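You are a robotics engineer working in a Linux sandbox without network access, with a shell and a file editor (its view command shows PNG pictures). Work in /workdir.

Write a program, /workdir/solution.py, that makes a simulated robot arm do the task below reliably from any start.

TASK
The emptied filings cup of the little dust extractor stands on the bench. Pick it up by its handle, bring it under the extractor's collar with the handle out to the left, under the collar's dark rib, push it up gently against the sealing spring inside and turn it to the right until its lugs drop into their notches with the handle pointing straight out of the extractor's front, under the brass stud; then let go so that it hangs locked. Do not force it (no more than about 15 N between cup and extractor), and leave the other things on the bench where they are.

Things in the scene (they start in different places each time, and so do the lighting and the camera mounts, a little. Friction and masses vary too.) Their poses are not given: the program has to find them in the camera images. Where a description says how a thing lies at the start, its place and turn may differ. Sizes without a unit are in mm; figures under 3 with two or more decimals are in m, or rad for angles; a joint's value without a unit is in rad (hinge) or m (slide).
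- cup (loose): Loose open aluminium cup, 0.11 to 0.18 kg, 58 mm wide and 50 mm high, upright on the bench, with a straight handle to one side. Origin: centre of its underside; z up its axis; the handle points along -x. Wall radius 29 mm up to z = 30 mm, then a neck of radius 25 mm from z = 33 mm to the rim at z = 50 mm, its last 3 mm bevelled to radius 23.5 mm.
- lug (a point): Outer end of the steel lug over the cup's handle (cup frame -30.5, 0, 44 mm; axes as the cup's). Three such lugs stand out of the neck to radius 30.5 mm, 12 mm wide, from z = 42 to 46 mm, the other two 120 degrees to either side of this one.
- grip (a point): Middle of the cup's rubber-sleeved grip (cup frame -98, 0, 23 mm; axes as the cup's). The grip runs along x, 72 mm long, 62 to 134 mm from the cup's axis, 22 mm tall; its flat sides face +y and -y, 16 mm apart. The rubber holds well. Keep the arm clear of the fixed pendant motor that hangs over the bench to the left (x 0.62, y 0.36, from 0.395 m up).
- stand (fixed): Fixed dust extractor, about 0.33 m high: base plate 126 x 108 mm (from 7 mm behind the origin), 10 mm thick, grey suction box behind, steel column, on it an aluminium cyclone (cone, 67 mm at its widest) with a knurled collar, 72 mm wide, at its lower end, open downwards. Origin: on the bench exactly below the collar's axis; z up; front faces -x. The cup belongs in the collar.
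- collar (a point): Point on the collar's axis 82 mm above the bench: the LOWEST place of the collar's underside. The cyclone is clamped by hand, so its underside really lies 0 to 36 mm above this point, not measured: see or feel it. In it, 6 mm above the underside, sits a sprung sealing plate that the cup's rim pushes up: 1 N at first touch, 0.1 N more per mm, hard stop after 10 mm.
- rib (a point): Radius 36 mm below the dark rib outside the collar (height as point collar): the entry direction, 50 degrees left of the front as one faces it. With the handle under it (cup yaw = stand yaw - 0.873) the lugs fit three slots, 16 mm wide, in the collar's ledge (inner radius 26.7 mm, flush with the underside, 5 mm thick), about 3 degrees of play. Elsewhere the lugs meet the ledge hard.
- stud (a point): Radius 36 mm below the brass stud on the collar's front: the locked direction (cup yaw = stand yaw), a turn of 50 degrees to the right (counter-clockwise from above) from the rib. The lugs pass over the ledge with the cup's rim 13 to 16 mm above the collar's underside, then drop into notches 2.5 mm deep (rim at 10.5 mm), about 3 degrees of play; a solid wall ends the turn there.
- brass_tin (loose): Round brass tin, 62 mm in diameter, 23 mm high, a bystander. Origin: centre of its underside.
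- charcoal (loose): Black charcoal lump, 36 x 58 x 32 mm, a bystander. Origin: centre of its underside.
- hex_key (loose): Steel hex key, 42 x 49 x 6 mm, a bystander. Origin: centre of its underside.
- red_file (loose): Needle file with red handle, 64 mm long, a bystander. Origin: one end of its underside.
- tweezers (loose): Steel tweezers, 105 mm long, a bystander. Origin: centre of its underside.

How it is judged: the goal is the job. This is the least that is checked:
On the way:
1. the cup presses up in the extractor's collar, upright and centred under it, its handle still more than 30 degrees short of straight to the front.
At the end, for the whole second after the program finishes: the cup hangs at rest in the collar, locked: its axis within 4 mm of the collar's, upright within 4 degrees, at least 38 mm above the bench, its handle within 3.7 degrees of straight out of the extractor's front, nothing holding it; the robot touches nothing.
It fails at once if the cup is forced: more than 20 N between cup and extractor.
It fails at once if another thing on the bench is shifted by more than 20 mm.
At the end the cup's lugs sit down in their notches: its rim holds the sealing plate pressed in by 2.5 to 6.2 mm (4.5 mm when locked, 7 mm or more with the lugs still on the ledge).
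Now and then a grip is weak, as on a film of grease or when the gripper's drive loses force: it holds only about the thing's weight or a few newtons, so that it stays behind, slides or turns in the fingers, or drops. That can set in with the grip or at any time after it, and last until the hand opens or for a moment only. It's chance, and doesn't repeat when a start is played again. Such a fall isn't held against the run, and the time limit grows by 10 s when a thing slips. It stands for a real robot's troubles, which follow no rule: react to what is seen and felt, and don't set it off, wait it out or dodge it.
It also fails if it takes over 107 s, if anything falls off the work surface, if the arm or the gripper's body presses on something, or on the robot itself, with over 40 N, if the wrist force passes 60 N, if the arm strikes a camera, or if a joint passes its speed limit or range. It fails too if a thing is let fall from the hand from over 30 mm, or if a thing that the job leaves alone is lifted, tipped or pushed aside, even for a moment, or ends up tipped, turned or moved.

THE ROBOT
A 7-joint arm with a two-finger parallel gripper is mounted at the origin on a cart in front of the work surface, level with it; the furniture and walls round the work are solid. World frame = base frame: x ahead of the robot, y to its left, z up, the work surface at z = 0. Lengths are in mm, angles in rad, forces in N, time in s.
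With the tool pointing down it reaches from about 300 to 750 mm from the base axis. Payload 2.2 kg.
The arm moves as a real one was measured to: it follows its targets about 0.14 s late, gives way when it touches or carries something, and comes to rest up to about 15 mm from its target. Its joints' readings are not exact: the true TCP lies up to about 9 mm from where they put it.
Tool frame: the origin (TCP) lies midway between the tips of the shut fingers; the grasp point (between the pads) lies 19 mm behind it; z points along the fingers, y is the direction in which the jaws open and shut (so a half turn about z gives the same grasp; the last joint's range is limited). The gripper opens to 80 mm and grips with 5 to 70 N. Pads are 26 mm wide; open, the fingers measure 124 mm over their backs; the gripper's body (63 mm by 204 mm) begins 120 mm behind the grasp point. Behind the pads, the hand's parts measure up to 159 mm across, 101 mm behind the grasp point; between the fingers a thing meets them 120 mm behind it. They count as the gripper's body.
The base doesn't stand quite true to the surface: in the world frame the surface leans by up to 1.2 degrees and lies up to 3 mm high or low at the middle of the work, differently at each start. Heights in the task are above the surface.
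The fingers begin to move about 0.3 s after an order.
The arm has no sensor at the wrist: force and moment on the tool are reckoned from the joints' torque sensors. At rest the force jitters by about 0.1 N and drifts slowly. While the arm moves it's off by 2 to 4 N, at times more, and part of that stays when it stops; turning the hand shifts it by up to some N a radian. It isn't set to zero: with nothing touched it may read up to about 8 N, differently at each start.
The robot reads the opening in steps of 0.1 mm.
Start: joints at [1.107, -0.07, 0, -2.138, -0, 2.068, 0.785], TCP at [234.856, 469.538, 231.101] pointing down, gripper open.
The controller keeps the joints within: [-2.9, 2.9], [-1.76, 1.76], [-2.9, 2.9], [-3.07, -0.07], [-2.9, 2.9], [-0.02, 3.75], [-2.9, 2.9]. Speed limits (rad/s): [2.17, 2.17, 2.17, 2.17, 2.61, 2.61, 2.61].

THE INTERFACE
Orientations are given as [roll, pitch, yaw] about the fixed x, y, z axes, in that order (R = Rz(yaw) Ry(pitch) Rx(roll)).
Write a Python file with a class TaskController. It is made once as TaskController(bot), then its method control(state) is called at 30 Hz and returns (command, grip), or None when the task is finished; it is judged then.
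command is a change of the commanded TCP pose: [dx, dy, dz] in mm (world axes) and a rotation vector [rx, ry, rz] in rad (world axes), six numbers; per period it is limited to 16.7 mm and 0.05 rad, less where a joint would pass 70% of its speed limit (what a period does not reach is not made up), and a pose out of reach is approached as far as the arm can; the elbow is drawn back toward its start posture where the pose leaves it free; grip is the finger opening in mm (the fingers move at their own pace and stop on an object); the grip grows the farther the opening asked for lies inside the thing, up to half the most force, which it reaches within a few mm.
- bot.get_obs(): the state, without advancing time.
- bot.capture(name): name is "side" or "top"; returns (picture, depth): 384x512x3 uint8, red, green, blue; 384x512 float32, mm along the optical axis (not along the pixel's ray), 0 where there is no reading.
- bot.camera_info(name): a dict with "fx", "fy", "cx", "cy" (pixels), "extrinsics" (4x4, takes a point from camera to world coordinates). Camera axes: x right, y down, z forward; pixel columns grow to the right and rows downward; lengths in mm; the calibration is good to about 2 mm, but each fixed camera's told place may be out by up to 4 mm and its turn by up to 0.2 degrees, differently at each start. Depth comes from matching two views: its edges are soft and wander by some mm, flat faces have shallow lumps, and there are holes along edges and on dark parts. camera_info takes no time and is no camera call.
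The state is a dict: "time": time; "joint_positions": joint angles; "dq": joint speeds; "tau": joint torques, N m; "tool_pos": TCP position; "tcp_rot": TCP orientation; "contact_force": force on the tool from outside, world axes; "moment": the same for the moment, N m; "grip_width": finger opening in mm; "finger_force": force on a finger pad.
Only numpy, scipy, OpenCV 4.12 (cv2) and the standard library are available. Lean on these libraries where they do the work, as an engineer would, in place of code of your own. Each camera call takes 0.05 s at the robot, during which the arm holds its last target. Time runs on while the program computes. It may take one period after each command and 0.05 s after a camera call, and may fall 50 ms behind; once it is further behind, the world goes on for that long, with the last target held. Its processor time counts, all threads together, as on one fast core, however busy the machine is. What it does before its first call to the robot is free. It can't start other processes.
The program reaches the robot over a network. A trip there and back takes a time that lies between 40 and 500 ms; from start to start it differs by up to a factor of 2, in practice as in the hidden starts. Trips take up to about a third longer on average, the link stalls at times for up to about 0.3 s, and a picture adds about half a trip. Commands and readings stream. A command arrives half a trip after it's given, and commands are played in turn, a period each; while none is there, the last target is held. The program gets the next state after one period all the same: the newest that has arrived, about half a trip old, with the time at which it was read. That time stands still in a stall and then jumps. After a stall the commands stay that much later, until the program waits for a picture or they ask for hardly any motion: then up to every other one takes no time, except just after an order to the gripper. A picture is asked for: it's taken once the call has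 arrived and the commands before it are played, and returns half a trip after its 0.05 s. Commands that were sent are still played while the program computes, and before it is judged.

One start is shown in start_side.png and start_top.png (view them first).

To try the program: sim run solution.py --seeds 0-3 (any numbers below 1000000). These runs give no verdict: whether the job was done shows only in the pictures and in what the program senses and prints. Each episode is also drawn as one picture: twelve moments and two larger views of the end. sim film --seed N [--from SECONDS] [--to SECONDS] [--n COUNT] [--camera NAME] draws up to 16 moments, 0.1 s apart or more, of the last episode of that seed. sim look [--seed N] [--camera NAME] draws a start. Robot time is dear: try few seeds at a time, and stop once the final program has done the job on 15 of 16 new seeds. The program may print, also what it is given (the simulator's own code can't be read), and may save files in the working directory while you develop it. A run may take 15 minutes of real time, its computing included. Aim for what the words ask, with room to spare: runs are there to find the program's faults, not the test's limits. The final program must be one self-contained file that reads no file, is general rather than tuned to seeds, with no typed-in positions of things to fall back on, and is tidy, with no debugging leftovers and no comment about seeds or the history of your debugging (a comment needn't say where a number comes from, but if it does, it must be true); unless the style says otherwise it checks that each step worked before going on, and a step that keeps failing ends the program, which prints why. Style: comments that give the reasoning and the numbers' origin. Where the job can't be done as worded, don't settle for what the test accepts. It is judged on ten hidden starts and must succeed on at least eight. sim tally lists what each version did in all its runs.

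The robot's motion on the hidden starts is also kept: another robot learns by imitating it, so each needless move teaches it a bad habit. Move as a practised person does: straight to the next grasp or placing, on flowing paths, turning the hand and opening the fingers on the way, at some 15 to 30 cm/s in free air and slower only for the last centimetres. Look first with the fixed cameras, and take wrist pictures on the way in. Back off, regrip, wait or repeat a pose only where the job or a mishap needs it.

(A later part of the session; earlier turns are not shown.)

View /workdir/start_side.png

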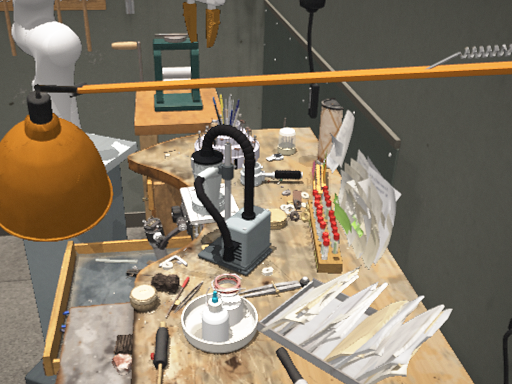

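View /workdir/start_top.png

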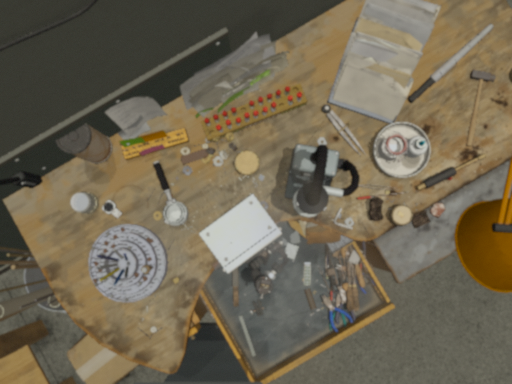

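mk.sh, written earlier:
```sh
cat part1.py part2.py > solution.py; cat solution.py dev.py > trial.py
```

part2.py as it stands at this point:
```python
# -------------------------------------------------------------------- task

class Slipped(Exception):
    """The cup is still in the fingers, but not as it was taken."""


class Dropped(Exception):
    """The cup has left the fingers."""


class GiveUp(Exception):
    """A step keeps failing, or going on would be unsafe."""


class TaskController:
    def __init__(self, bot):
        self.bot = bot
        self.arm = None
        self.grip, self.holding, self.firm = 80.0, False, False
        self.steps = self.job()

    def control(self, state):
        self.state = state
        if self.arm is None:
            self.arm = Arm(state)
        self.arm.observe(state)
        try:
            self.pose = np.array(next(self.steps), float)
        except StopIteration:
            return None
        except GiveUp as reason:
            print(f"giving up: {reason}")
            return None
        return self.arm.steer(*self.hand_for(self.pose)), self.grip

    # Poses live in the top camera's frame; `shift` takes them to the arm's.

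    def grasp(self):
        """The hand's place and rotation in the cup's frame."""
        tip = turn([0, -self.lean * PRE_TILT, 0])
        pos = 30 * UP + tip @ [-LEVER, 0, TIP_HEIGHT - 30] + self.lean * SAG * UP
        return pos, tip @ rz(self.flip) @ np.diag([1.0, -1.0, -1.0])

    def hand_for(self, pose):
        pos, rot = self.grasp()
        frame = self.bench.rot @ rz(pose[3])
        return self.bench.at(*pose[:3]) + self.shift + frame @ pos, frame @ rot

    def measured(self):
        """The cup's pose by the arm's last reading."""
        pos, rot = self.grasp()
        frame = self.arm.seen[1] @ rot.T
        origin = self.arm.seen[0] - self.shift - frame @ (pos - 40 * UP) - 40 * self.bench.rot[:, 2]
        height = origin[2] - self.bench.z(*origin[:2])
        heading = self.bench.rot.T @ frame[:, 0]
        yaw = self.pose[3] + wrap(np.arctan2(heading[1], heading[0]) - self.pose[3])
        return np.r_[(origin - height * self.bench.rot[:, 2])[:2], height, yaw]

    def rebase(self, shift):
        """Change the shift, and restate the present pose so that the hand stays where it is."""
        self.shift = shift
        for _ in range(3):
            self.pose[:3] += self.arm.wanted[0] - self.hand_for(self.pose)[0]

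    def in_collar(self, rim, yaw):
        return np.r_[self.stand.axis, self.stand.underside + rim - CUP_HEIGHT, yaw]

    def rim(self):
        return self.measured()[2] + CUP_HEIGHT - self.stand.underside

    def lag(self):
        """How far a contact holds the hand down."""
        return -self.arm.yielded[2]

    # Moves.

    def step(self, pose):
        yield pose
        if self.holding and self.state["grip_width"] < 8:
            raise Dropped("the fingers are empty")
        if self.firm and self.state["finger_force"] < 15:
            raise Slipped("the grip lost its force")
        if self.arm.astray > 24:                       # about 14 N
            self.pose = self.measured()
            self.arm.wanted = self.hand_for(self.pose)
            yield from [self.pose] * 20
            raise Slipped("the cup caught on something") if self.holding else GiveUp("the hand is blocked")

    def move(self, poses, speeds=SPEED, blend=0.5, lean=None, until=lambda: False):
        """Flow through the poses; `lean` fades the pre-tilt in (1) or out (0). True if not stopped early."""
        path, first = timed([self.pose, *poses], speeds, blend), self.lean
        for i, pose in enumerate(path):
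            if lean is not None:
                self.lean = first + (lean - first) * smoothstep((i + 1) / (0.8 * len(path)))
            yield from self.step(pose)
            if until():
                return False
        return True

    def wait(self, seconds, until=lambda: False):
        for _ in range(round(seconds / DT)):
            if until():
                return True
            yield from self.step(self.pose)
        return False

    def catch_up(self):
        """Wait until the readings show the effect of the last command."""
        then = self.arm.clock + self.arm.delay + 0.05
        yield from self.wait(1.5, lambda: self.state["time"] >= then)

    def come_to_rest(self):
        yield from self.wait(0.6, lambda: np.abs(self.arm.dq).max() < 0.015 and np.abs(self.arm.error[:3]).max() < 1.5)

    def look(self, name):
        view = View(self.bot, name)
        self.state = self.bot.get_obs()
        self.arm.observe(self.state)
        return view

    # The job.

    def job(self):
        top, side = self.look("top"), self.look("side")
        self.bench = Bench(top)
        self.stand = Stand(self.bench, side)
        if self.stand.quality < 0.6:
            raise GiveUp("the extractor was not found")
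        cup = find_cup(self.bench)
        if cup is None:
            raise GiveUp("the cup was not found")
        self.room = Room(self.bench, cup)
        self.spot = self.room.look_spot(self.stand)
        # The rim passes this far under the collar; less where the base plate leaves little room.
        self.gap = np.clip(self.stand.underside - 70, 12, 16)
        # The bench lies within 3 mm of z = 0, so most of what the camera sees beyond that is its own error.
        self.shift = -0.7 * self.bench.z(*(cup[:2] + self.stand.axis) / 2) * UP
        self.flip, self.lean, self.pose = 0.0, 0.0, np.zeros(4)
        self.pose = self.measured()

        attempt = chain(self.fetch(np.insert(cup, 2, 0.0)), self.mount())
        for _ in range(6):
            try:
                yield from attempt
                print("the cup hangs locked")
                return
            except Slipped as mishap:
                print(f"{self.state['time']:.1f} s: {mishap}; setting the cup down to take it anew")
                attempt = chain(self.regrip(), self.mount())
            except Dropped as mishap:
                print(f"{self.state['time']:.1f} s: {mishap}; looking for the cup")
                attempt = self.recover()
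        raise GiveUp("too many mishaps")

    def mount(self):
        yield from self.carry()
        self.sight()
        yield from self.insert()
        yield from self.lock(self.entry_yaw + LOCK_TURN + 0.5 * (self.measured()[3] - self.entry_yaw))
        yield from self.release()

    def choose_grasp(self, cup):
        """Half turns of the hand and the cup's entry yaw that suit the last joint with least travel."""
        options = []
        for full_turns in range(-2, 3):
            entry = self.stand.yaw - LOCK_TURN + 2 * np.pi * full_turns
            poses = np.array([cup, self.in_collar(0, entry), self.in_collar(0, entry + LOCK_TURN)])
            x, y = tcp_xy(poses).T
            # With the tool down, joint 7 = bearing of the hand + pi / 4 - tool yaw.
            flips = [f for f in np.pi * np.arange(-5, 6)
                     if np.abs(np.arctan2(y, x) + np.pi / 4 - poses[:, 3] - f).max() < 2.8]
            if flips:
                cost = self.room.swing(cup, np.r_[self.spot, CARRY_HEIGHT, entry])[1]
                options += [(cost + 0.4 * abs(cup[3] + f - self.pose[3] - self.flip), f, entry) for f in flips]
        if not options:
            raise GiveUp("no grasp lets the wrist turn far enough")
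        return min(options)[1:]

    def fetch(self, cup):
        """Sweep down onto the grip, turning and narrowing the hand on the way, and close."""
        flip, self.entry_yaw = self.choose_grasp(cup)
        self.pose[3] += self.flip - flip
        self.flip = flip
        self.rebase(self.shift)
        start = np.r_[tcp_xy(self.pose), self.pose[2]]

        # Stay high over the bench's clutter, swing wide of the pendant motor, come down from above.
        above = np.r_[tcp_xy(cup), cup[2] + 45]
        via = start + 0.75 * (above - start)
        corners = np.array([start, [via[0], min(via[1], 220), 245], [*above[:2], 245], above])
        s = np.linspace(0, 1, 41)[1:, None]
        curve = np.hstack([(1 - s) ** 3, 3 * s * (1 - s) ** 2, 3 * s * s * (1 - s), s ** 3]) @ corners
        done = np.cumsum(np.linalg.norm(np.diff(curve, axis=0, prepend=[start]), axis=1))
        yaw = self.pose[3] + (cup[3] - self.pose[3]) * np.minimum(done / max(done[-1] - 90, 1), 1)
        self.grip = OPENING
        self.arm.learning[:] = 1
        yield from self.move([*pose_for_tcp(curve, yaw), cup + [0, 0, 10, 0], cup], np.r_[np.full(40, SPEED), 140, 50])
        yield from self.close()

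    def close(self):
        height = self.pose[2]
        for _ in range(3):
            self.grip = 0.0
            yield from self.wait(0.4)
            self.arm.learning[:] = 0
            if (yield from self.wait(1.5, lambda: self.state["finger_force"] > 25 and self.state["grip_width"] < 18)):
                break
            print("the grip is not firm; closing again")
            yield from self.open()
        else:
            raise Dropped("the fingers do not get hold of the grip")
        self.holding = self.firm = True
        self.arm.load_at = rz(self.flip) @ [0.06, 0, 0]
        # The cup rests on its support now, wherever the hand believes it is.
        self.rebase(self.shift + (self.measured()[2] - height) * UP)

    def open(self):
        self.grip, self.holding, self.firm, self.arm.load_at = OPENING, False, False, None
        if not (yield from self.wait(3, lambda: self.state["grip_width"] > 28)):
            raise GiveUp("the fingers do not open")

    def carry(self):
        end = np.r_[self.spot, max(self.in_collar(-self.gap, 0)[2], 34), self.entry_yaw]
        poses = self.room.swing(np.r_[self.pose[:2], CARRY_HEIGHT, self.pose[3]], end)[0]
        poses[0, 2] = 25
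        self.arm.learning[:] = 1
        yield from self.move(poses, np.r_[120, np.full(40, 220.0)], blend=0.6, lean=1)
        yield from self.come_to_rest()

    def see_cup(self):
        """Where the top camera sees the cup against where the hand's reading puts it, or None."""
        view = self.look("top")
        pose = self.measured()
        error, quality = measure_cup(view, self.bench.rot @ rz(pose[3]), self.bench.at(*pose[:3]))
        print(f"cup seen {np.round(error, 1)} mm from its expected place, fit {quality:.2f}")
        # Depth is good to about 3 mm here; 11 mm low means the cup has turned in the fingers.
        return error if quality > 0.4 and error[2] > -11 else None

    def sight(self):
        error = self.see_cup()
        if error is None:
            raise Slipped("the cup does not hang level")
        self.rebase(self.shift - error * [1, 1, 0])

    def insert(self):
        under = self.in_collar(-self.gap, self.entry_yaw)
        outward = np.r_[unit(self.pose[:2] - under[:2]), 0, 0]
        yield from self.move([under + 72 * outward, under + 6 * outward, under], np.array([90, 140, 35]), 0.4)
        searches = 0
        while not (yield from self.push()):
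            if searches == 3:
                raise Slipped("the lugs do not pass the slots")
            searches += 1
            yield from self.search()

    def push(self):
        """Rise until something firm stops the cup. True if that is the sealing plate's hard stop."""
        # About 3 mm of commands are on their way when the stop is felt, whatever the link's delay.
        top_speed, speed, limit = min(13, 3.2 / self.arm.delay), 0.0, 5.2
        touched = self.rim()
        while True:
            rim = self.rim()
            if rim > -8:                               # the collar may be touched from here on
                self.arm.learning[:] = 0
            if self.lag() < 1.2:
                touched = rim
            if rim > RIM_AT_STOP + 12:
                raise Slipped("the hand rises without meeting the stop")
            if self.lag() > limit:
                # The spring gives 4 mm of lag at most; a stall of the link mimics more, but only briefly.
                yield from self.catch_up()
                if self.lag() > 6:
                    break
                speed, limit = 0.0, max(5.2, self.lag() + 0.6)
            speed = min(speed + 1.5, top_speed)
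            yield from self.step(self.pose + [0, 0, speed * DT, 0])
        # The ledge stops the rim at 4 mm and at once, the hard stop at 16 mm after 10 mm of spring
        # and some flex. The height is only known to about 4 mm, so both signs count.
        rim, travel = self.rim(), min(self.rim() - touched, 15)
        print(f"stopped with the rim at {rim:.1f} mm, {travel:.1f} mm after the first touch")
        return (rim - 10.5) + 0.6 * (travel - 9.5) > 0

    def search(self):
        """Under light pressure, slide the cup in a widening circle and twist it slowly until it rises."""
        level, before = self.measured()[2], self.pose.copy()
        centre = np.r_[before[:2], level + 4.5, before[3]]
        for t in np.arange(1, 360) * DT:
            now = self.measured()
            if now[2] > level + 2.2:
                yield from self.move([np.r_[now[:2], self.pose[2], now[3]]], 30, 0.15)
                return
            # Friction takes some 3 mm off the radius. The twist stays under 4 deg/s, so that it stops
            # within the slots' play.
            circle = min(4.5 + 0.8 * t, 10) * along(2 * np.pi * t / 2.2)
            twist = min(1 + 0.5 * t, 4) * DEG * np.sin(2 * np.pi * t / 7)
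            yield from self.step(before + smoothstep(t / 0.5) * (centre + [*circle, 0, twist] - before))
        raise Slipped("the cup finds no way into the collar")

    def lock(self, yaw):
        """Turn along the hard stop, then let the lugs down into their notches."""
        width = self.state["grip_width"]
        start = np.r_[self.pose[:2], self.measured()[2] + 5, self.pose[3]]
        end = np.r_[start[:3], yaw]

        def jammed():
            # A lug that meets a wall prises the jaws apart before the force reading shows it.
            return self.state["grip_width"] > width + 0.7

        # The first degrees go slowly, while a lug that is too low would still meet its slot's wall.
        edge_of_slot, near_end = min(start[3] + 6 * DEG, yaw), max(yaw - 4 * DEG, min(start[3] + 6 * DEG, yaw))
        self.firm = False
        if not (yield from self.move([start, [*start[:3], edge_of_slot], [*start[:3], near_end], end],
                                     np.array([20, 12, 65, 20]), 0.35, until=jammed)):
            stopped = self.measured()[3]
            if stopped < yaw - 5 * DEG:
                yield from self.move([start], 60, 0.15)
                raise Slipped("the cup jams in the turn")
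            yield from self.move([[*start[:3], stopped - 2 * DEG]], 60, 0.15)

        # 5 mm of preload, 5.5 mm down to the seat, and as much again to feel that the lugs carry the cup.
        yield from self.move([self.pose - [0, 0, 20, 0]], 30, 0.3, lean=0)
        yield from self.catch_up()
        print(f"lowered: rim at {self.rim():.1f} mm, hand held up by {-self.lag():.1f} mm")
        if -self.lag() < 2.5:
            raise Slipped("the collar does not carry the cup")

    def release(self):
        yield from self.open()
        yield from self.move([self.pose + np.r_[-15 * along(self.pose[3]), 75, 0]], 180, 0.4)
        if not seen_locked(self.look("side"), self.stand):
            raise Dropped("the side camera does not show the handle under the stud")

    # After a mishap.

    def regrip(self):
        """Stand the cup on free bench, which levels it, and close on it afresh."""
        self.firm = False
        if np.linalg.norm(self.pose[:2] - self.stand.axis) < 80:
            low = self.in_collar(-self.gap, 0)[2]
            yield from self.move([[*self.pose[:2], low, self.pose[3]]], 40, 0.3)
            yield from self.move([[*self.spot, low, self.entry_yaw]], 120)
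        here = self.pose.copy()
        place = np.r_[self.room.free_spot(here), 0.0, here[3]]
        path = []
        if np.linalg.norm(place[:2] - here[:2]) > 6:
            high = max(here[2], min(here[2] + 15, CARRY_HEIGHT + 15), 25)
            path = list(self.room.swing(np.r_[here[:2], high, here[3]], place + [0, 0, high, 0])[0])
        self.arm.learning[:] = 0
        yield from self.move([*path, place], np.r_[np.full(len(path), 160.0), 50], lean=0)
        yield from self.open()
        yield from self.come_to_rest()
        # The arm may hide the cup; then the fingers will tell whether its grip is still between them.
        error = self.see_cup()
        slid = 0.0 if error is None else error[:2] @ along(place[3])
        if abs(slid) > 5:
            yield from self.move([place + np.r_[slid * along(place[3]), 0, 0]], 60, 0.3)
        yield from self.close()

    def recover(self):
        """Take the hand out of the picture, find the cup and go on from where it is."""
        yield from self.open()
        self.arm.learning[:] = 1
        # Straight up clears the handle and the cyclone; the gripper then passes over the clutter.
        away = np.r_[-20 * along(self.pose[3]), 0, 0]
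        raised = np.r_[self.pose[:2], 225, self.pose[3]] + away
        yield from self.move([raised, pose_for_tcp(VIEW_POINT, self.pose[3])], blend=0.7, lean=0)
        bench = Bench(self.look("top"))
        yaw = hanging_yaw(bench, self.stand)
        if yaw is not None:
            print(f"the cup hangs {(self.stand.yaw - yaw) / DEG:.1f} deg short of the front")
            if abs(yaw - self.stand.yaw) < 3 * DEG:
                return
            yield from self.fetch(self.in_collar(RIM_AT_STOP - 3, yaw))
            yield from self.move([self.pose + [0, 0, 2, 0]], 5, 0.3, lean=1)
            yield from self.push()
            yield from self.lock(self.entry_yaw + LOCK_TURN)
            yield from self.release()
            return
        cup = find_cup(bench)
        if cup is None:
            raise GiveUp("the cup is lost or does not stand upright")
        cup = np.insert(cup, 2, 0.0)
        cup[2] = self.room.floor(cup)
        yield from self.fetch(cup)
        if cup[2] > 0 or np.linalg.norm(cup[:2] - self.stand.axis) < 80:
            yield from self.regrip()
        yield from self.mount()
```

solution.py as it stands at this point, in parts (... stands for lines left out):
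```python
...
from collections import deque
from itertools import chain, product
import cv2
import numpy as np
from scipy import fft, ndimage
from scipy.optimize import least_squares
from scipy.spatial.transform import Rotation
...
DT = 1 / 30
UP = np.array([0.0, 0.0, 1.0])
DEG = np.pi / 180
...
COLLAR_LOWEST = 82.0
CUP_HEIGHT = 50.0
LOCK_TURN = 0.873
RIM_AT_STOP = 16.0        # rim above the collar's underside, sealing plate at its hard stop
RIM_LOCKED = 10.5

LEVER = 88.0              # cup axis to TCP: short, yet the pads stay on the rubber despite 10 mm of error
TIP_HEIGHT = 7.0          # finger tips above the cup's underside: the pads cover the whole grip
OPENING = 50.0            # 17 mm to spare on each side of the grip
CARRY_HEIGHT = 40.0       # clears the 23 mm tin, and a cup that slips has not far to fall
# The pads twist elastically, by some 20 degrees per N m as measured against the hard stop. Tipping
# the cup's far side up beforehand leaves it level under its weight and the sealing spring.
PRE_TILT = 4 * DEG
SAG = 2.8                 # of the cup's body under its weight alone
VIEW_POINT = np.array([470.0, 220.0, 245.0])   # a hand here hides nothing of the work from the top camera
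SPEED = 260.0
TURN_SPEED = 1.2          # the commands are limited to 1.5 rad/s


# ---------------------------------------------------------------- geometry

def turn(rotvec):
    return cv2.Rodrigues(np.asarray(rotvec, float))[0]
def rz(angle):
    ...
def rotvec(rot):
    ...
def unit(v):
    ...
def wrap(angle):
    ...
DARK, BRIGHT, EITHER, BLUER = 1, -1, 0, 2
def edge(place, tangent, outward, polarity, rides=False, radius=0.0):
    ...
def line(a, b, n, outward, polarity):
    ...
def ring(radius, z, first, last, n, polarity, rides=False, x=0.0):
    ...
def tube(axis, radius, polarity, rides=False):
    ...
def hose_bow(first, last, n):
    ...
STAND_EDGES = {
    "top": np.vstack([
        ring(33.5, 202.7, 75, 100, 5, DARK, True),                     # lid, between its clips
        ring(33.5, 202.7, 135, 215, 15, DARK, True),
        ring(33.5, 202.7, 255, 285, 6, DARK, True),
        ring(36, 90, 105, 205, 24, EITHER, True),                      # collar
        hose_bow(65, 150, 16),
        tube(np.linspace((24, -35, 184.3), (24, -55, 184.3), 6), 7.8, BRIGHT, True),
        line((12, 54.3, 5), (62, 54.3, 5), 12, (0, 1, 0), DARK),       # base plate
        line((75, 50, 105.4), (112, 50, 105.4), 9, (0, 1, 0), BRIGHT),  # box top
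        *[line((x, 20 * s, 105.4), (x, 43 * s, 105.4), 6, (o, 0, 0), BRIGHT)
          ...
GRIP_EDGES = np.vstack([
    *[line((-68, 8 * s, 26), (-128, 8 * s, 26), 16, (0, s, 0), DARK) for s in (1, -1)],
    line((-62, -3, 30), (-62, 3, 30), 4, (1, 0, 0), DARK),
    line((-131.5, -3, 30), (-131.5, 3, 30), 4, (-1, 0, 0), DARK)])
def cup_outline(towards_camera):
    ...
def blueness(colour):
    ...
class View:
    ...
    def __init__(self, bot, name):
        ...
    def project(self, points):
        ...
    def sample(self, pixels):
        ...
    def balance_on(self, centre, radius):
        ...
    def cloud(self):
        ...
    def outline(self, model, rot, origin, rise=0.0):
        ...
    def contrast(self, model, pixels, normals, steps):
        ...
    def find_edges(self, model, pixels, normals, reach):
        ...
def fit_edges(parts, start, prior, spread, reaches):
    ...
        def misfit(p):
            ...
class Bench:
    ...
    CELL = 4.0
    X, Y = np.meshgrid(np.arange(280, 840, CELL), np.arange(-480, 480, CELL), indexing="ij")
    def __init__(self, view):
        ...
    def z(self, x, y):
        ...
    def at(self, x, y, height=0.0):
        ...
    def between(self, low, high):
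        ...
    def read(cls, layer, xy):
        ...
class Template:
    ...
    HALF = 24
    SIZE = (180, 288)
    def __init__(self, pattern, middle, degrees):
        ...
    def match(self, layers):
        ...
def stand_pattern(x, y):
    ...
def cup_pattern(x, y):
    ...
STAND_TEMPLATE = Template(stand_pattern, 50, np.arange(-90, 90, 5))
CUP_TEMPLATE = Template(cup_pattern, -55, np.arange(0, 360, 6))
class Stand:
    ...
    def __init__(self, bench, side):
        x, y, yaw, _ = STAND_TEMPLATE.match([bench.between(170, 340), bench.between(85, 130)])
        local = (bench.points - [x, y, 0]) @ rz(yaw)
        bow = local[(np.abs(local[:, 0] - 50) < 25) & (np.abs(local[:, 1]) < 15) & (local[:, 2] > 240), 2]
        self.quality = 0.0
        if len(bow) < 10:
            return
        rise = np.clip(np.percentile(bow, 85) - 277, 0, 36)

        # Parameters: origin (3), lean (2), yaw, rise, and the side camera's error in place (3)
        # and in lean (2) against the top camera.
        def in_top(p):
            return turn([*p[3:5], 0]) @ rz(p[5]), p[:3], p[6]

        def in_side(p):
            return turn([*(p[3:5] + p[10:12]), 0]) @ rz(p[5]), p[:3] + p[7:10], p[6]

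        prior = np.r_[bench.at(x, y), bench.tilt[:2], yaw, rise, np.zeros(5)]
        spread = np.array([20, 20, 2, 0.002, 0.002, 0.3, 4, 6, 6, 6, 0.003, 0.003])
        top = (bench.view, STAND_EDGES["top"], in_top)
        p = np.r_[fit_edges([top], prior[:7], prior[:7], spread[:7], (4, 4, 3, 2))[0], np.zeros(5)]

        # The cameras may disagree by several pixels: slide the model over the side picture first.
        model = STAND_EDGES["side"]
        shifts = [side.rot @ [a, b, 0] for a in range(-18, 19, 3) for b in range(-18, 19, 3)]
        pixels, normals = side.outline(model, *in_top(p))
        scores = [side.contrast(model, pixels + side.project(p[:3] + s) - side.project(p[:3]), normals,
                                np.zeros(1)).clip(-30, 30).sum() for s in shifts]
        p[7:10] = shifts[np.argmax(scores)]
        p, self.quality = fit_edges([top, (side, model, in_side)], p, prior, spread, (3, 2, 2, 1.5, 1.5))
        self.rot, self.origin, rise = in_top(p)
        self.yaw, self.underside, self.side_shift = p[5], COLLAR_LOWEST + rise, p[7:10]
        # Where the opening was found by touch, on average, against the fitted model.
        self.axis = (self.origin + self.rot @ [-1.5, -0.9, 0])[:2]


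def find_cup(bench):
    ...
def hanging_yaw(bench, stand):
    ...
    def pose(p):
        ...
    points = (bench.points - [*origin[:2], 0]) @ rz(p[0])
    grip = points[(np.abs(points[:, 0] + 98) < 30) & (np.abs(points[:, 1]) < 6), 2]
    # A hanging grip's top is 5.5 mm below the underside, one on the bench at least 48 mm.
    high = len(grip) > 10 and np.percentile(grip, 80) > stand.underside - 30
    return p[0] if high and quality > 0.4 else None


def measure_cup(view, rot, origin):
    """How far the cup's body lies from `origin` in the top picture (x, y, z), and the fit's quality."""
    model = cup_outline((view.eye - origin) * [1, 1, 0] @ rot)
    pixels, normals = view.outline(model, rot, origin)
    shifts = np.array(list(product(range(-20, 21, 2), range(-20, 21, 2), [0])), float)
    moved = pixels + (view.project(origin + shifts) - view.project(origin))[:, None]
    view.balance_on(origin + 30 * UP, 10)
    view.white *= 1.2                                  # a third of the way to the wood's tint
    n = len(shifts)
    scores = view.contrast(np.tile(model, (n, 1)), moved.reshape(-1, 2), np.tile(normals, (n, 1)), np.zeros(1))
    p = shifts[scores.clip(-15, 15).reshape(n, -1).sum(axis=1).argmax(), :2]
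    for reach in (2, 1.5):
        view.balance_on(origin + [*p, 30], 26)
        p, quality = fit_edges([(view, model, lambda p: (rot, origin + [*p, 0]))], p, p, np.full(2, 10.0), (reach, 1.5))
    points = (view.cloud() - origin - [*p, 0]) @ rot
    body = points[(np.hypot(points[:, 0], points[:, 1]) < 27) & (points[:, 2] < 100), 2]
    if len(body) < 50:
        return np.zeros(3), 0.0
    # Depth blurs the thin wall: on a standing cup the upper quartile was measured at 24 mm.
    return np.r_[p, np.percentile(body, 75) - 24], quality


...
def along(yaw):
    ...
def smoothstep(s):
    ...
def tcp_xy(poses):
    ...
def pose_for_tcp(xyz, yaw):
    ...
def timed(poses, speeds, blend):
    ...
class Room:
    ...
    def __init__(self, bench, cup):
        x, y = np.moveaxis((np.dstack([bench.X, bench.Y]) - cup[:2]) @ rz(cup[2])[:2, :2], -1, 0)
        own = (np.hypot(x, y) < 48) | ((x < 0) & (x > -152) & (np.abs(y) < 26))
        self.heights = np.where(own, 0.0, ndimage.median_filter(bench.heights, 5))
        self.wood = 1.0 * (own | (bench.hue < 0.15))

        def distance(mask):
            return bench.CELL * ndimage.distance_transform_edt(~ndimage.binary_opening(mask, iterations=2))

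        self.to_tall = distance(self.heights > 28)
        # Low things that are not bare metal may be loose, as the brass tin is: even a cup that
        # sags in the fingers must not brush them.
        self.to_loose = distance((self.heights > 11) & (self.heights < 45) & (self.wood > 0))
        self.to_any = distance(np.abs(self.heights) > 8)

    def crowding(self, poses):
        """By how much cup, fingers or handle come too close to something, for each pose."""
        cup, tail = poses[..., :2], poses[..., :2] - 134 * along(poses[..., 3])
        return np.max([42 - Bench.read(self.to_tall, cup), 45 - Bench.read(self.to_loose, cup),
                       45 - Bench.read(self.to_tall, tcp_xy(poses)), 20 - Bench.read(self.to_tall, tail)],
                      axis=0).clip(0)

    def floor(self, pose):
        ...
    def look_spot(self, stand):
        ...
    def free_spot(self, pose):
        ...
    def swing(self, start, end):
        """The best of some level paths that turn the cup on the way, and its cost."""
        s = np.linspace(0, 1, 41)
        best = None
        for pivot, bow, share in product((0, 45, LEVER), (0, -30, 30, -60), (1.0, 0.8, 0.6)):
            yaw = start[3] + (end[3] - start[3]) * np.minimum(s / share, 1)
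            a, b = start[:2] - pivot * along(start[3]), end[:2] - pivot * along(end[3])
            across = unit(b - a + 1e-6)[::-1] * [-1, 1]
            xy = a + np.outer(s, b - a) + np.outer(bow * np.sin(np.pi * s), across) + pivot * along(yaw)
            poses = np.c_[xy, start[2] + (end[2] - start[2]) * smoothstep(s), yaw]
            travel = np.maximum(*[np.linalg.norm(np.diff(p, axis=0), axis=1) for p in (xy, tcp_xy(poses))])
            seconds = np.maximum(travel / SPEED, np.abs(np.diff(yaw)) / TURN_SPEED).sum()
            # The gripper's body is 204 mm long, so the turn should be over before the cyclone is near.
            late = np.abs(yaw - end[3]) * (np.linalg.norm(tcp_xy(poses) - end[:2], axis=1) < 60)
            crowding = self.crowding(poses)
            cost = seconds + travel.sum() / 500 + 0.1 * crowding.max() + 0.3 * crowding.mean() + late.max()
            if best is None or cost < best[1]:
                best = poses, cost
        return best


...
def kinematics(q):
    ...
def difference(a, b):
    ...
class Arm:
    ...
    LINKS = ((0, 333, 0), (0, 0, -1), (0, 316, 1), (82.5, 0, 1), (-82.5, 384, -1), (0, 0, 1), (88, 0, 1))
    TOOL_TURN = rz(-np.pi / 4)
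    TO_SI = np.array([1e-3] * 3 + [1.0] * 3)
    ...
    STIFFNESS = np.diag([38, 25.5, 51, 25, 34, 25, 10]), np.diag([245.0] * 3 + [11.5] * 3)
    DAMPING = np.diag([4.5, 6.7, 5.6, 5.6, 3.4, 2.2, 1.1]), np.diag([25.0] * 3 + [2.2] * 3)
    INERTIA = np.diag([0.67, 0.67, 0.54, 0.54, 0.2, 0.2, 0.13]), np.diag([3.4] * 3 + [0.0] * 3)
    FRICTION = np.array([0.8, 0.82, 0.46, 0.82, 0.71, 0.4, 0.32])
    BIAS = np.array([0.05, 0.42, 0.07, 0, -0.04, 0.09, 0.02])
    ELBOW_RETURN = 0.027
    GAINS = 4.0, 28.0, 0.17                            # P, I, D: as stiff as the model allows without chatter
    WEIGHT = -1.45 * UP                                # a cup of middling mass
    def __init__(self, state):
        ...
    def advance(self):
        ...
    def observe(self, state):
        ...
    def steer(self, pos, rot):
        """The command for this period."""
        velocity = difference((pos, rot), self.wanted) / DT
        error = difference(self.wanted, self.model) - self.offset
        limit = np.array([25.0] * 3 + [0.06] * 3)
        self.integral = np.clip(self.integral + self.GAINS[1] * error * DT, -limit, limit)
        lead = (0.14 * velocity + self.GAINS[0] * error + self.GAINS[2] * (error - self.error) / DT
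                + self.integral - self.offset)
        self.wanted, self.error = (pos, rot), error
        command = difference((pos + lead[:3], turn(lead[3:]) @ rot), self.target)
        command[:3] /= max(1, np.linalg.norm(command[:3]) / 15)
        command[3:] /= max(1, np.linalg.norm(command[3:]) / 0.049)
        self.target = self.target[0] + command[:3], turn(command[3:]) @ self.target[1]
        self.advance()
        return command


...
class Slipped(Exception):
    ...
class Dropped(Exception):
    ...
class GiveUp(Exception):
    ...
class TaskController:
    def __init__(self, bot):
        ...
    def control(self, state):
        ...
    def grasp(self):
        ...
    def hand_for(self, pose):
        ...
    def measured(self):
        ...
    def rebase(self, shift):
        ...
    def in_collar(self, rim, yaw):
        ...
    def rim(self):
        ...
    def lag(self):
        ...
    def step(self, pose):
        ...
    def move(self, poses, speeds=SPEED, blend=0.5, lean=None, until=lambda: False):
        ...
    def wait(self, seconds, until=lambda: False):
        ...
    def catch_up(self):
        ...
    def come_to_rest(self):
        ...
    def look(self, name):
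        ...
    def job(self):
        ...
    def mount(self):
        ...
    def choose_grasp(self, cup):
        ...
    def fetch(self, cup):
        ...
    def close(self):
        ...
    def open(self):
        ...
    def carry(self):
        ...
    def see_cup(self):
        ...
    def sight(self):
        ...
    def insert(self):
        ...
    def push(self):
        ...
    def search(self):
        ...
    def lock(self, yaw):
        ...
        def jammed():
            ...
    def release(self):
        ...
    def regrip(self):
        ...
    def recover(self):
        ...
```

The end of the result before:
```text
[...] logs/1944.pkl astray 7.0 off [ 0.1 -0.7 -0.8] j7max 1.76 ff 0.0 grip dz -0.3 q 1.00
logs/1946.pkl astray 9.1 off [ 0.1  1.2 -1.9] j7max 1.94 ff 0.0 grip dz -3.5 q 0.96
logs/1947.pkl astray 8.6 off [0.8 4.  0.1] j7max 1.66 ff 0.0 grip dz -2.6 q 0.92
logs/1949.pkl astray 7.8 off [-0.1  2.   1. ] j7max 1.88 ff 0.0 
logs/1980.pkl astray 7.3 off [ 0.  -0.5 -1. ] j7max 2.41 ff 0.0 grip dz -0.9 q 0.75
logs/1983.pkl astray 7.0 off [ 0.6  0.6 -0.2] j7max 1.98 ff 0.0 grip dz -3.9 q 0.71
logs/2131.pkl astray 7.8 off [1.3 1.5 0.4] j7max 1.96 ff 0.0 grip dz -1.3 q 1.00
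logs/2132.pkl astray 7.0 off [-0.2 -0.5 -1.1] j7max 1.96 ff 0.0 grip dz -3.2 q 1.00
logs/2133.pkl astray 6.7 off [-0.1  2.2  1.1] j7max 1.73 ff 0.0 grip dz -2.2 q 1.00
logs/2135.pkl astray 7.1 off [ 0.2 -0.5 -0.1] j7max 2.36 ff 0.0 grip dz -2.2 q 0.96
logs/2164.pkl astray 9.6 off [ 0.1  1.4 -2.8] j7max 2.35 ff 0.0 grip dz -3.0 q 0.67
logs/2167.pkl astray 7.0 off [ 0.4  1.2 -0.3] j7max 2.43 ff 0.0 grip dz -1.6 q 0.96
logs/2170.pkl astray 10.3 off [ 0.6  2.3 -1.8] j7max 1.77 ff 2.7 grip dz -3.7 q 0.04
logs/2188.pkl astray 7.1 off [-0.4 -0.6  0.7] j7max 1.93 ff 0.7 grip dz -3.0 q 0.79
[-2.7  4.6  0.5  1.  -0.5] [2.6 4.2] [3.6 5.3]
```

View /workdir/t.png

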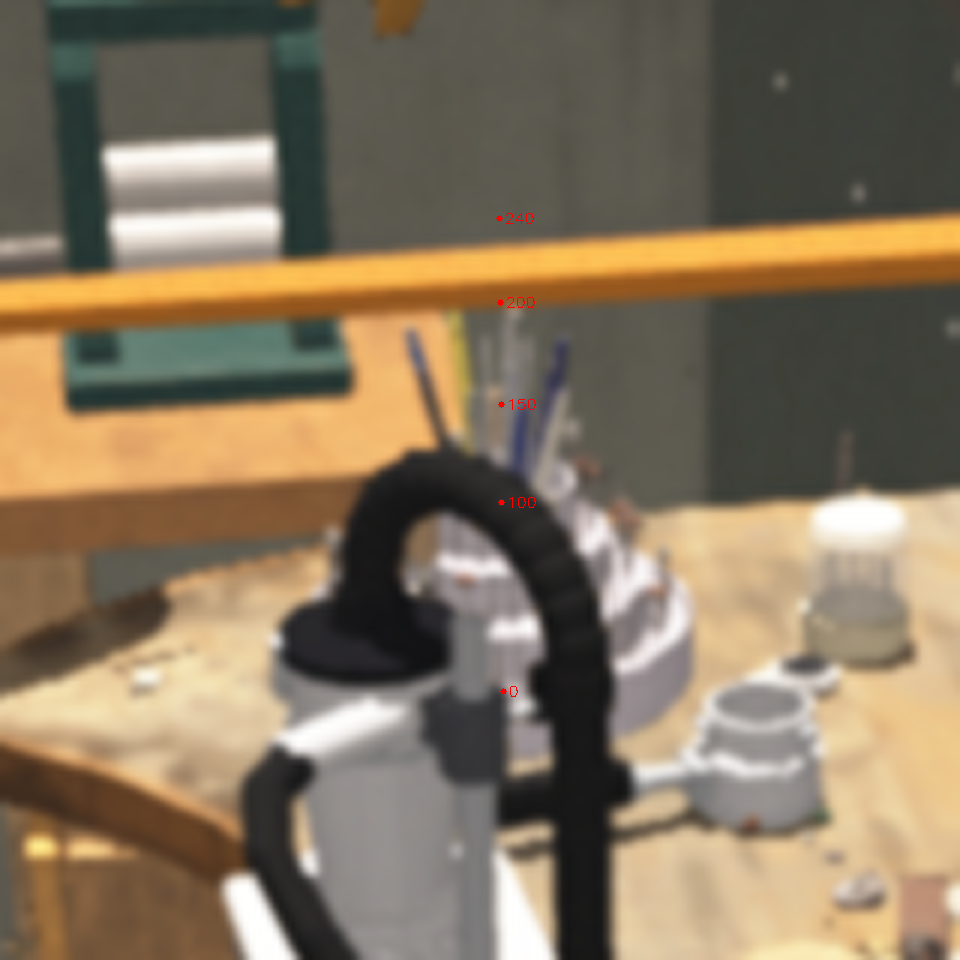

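```bash
cd /workdir; python3 - <<'E'
def rep(s,a,b):
    assert s.count(a)==1,(a,s.count(a));return s.replace(a,b)
s=open('part1.py').read()
s=rep(s,"TIP_HEIGHT = 7.0          # finger tips above the cup's underside: the pads cover the whole grip","TIP_HEIGHT = 9.0          # finger tips above the cup's underside: the pads cover the grip (12 to 34 mm)")
s=rep(s,"TURN_SPEED = 1.2          # the commands are limited to 1.5 rad/s","TURN_SPEED = 1.15         # with the base's own turning, this keeps joint 7 under 70% of its limit\nFIRM = 32.0               # a sound grip reads 35 N; the cup was seen to turn in the fingers at 20 N")
s=rep(s,"[-1.5, -0.9, 0]","[-1.6, -0.6, 0]")
s=rep(s,"range(-20, 21, 2), range(-20, 21, 2), [0]","range(-22, 23, 2), range(-26, 27, 2), [0]")
s=rep(s,"""        command[3:] /= max(1, np.linalg.norm(command[3:]) / 0.049)
""","""        command[3:] /= max(1, np.linalg.norm(command[3:]) / 0.049)
        # What the controller clips is lost, so stay inside its limits and keep the target known.
        rates = np.linalg.pinv(self.jacobian) @ (command * self.TO_SI) / DT
        command /= max(1, np.abs(rates / self.SPEED_LIMITS).max() / 0.62)
""")
s=rep(s,"    TO_SI =","    SPEED_LIMITS = np.array([2.17] * 4 + [2.61] * 3)\n    TO_SI =")
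s=rep(s,"        self.to_tall = distance(self.heights > 28)\n","        self.to_tall = distance(self.heights > 28)\n        self.to_towering = distance(self.heights > 90)\n")
s=rep(s,'''        """By how much cup, fingers or handle come too close to something, for each pose."""
        cup, tail = poses[..., :2], poses[..., :2] - 134 * along(poses[..., 3])
        return np.max([42 - Bench.read(self.to_tall, cup), 45 - Bench.read(self.to_loose, cup),
                       45 - Bench.read(self.to_tall, tcp_xy(poses)), 20 - Bench.read(self.to_tall, tail)],
                      axis=0).clip(0)
''','''        """By how much cup, fingers, handle or the gripper's long body come too close to something."""
        cup, hand, yaw = poses[:, :2], tcp_xy(poses), poses[:, 3]
        wing = 70 * along(yaw + np.pi / 2)
        needs = ((self.to_tall, cup, 42), (self.to_loose, cup, 45), (self.to_tall, hand, 45),
                 (self.to_tall, cup - 134 * along(yaw), 20),
                 (self.to_towering, hand + wing, 45), (self.to_towering, hand - wing, 45))
        return np.max([radius - Bench.read(layer, xy) for layer, xy, radius in needs], axis=0).clip(0)
''')
a=s.index("            # The gripper's body is 204");b=s.index("            crowding = self.crowding")
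s=s[:a]+s[b:]
s=rep(s," + late.max()","")
s=rep(s,"def measure_cup(",'''def seen_locked(view, stand):
    """Whether the side picture shows the grip where it hangs when locked."""
    model = tube(np.linspace((-70, 0, 23), (-124, 0, 23), 12), 11.5, DARK)
    # Locked cups were measured 2 mm below the nominal place, give or take 1. One that is still on
    # the ledge sits 2.5 mm higher and, being short of the front, appears as much higher again.
    origin = stand.origin + stand.side_shift + stand.rot[:, 2] * (stand.underside + RIM_LOCKED - CUP_HEIGHT - 2)
    p, quality = fit_edges([(view, model, lambda p: (stand.rot, origin + p[0] * UP))],
                           [0.0], [0.0], np.array([10.0]), (3, 2, 1.5))
    print(f"grip seen {p[0]:+.1f} mm from its locked height, fit {quality:.2f}")
    return quality > 0.4 and -5 < p[0] < 3.3


def measure_cup(''')
open('part1.py','w').write(s)

s=open('part2.py').read()
s=rep(s,"tip @ [-LEVER, 0, TIP_HEIGHT - 30]","tip @ [-self.lever, 0, TIP_HEIGHT - 30]")
s=rep(s,'''    def rebase(self, shift):
        """Change the shift, and restate the present pose so that the hand stays where it is."""
        self.shift = shift
''','''    def restate(self):
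        """After a change of shift or grasp, find the pose that leaves the hand where it is."""
''')
s=rep(s,"        self.rebase(self.shift)\n","        self.restate()\n")
s=rep(s,"        self.rebase(self.shift + (self.measured()[2] - height) * UP)\n","        self.shift += (self.measured()[2] - height) * UP\n        self.taken_at = self.pose[3]\n        self.restate()\n")
s=rep(s,"        self.rebase(self.shift - error * [1, 1, 0])\n",'''        # The same error of the arm made it take the grip too near or too far. The more the cup has
        # been turned since, the better the two can be told apart, which matters for the locking turn.
        then, now = along(self.taken_at), along(self.pose[3])
        turned = 1 - then @ now
        nearer = (error[:2] @ then) * turned / (turned ** 2 + 0.35)
        self.lever -= nearer
        self.shift[:2] -= error[:2] + nearer * now
        self.restate()
''')
s=rep(s,'''        # The bench lies within 3 mm of z = 0, so most of what the camera sees beyond that is its own error.
        self.shift = -0.7 * self.bench.z(*(cup[:2] + self.stand.axis) / 2) * UP
        self.flip, self.lean, self.pose = 0.0, 0.0, np.zeros(4)
''','''        # First guess: halfway between the two cameras, less the arm's mean error as measured with the
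        # cup in hand. The bench lies within 3 mm of z = 0, so most height beyond that is camera error.
        self.shift = np.r_[self.stand.side_shift[:2] / 2 + [2.5, -4.5],
                           -0.7 * self.bench.z(*(cup[:2] + self.stand.axis) / 2)]
        self.flip, self.lean, self.lever, self.pose = 0.0, 0.0, LEVER, np.zeros(4)
        # With the fingers' flex, a level cup reads 18 mm at the hard stop, give or take 1.2.
        self.highest_stop = RIM_AT_STOP + 6
''')
s=rep(s,'''self.state["finger_force"] < 15:''','''self.state["finger_force"] < FIRM:''')
s=rep(s,'''self.state["finger_force"] > 25 and''','''self.state["finger_force"] > FIRM and''')
s=rep(s,'''            raise GiveUp("the fingers do not open")
''','''            raise GiveUp("the fingers do not open")
        self.lever = LEVER
        self.restate()
''')
a=s.index("    def push(self)");b=s.index("    def search(self)")
s=s[:a]+'''    def push(self):
        """Rise until something firm stops the cup. True if that is the sealing plate's hard stop."""
        # About 3 mm of commands are on their way when the stop is felt, whatever the link's delay.
        top_speed, speed, passed = min(13, 3.2 / self.arm.delay), 0.0, 0.0
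        while True:
            rim = self.rim()
            if rim > -8:                               # the collar may be touched from here on
                self.arm.learning[:] = 0
            # The spring gives 4 mm of lag at most; rubbing in the slots can add 2 mm.
            limit = 7.0 if 8 < rim < 14.5 else 5.2
            stopped = False
            if self.lag() > max(limit, passed + 0.6):
                yield from self.catch_up()             # a stall of the link mimics a stop, but only briefly
                rim, speed, passed = self.rim(), 0.0, self.lag()
                stopped = passed > limit + 0.8
            if rim > self.highest_stop:
                self.highest_stop += 1                 # in case the fault lies in the collar's measured height
                raise Slipped("the hand rises beyond the hard stop")
            if stopped:
                print(f"stopped with the rim at {rim:.1f} mm")
                return rim > 12                        # the ledge stops it at 4 mm
            speed = min(speed + 1.5, top_speed)
            yield from self.step(self.pose + [0, 0, speed * DT, 0])

'''+s[b:]
a=s.index("    def lock(self");b=s.index("    def release(self)")
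s=s[:a]+'''    def lock(self, yaw):
        """Turn along the hard stop, then let the lugs down into their notches."""
        width, level = self.state["grip_width"], self.measured()[2]
        place, first = np.r_[self.pose[:2], level + 5], self.pose[3]

        def trouble():
            # A lug that meets a wall prises the jaws apart before the force reading shows it. A weak
            # grip matters only until the lugs overlap the ledge; from there the collar holds the cup.
            now = self.measured()
            sinking = self.state["finger_force"] < FIRM or now[2] > level + 3.5
            return self.state["grip_width"] > width + 0.7 or (sinking and now[3] < self.entry_yaw + 9 * DEG)

        # The first degrees go slowly, as a lug that is too low meets its slot's wall there; so do the last.
        self.firm = False
        past_slot = min(first + 6 * DEG, yaw)
        yaws = first, past_slot, max(yaw - 4 * DEG, past_slot), yaw
        if not (yield from self.move([[*place, a] for a in yaws], np.array([20, 12, 65, 20]), 0.35, until=trouble)):
            reached = self.measured()[3]
            if reached < self.entry_yaw + 20 * DEG:
                yield from self.move([[*place, self.entry_yaw]], 60, 0.15)
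                raise Slipped("the lugs do not get onto the ledge")
            if self.state["finger_force"] < FIRM:      # the jaws have merely slackened
                yield from self.move([[*place, yaw]], 50, 0.3)
            else:
                yield from self.move([[*place, reached - 2 * DEG]], 60, 0.15)

        # 5 mm of preload, 5.5 mm down to the seat, and as much again to feel that the lugs carry the cup.
        yield from self.move([self.pose - [0, 0, 19, 0]], 30, 0.3, lean=0)
        yield from self.catch_up()
        print(f"lowered: rim at {self.rim():.1f} mm, hand held up by {-self.lag():.1f} mm")
        if -self.lag() < 1.5 and self.state["finger_force"] > FIRM:
            raise Slipped("the collar does not carry the cup")

'''+s[b:]
open('part2.py','w').write(s)
E
cat > yawprobe.py <<'E'
_T2=TaskController
class TaskController(_T2):
    def lock(s,yaw):
        c=s.pose.copy();top=s.measured()[2];w=s.state['grip_width']
        yield from s.move([np.r_[c[:2],top-5,c[3]]],20,.2);out=[]
        for sg in(1,-1):
            yield from s.catch_up();m0=np.mean([l['moment'][2] for l in s._log[-5:]])
            for i in range(130):
                yield from s.step(s.pose+[0,0,0,sg*2*DEG/30])
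                if abs(np.mean([l['moment'][2] for l in s._log[-3:]])-m0)>.35:break
            out.append((s.measured()[3]-s.entry_yaw)/DEG);yield from s.move([np.r_[s.pose[:3],c[3]]],20,.2)
        print('YAW play',np.round(out,1));yield from s.push()
        yield from super().lock(yaw)
    def release(s):
        yield from super().release()
        raise Dropped('test')
E
sh mk.sh; cat yawprobe.py >> trial.py; sim run trial.py --seeds 8,13,14,17 | grep -v drawn
```

```text
seed 8: ran (39.59 s, 0.86 s of it while the program computed)
  peaks (forces smoothed over 0.04 s; joint_speed as a share of its limit): {'wrist_N': 7.39, 'joint_speed': 0.46}
  printed:
    cup at (609, 136), yaw 75 deg, match 0.82, fit 0.99
    cup seen [ 2.6 -4.3 -4.3] mm from its expected place, fit 0.73
    stopped with the rim at 2.8 mm
    stopped with the rim at 17.2 mm
    YAW play [ 6.1 -5.6]
    stopped with the rim at 17.3 mm
    lowered: rim at 8.8 mm, hand held up by 5.1 mm
    grip seen -0.1 mm from its locked height, fit 1.00
    35.1 s: test; looking for the cup
    the cup hangs -0.9 deg short of the front
    the cup hangs locked
    logs/2439.pkl cpu [0.0017 0.007  0.9871] delay 0.2
seed 13: ran (36.77 s, 0.77 s of it while the program computed)
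  peaks (forces smoothed over 0.04 s; joint_speed as a share of its limit): {'wrist_N': 7.88, 'joint_speed': 0.47}
  printed:
    cup at (659, 193), yaw 97 deg, match 0.72, fit 1.00
    cup seen [ 0.8  4.9 -0.6] mm from its expected place, fit 1.00
    stopped with the rim at 3.8 mm
    stopped with the rim at 17.6 mm
    YAW play [5.4 0.8]
    stopped with the rim at 18.8 mm
    lowered: rim at 9.4 mm, hand held up by 4.8 mm
    grip seen -1.4 mm from its locked height, fit 1.00
    32.2 s: test; looking for the cup
    the cup hangs -1.6 deg short of the front
    the cup hangs locked
    logs/2441.pkl cpu [0.0015 0.0063 0.8303] delay 0.158
seed 14: ran (36.24 s, 1.52 s of it while the program computed)
  peaks (forces smoothed over 0.04 s; joint_speed as a share of its limit): {'wrist_N': 7.49, 'joint_speed': 0.49}
  printed:
    cup at (613, 130), yaw 120 deg, match 0.85, fit 0.89
    cup seen [-3.3  7.7 -6.7] mm from its expected place, fit 0.98
    stopped with the rim at 17.3 mm
    YAW play [ 3.5 -7.1]
    stopped with the rim at 17.6 mm
    lowered: rim at 9.7 mm, hand held up by 5.5 mm
    grip seen -0.6 mm from its locked height, fit 1.00
    31.0 s: test; looking for the cup
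    cup at (580, -135), yaw 125 deg, match 0.41, fit 0.20
    giving up: the cup is lost or does not stand upright
    logs/2442.pkl cpu [0.0016 0.006  1.0111] delay 0.158
seed 17: ran (46.16 s, 0.89 s of it while the program computed)
  peaks (forces smoothed over 0.04 s; joint_speed as a share of its limit): {'wrist_N': 7.93, 'joint_speed': 0.52}
  printed:
    cup at (598, 86), yaw 122 deg, match 0.82, fit 0.98
    5.5 s: the grip lost its force; setting the cup down to take it anew
    6.2 s: the fingers are empty; looking for the cup
    cup at (590, 77), yaw 158 deg, match 0.81, fit 0.92
    cup seen [-4.6  5.9 -2.5] mm from its expected place, fit 1.00
    stopped with the rim at 18.3 mm
    YAW play [ 7.4 -7.2]
    stopped with the rim at 16.5 mm
    lowered: rim at 8.6 mm, hand held up by 6.1 mm
    grip seen -0.7 mm from its locked height, fit 0.96
    41.4 s: test; looking for the cup
    cup at (724, -467), yaw 312 deg, match 0.42, fit 0.31
    giving up: the cup is lost or does not stand upright
    logs/2443.pkl cpu [0.0018 0.0094 1.1555] delay 0.133
4 run
```

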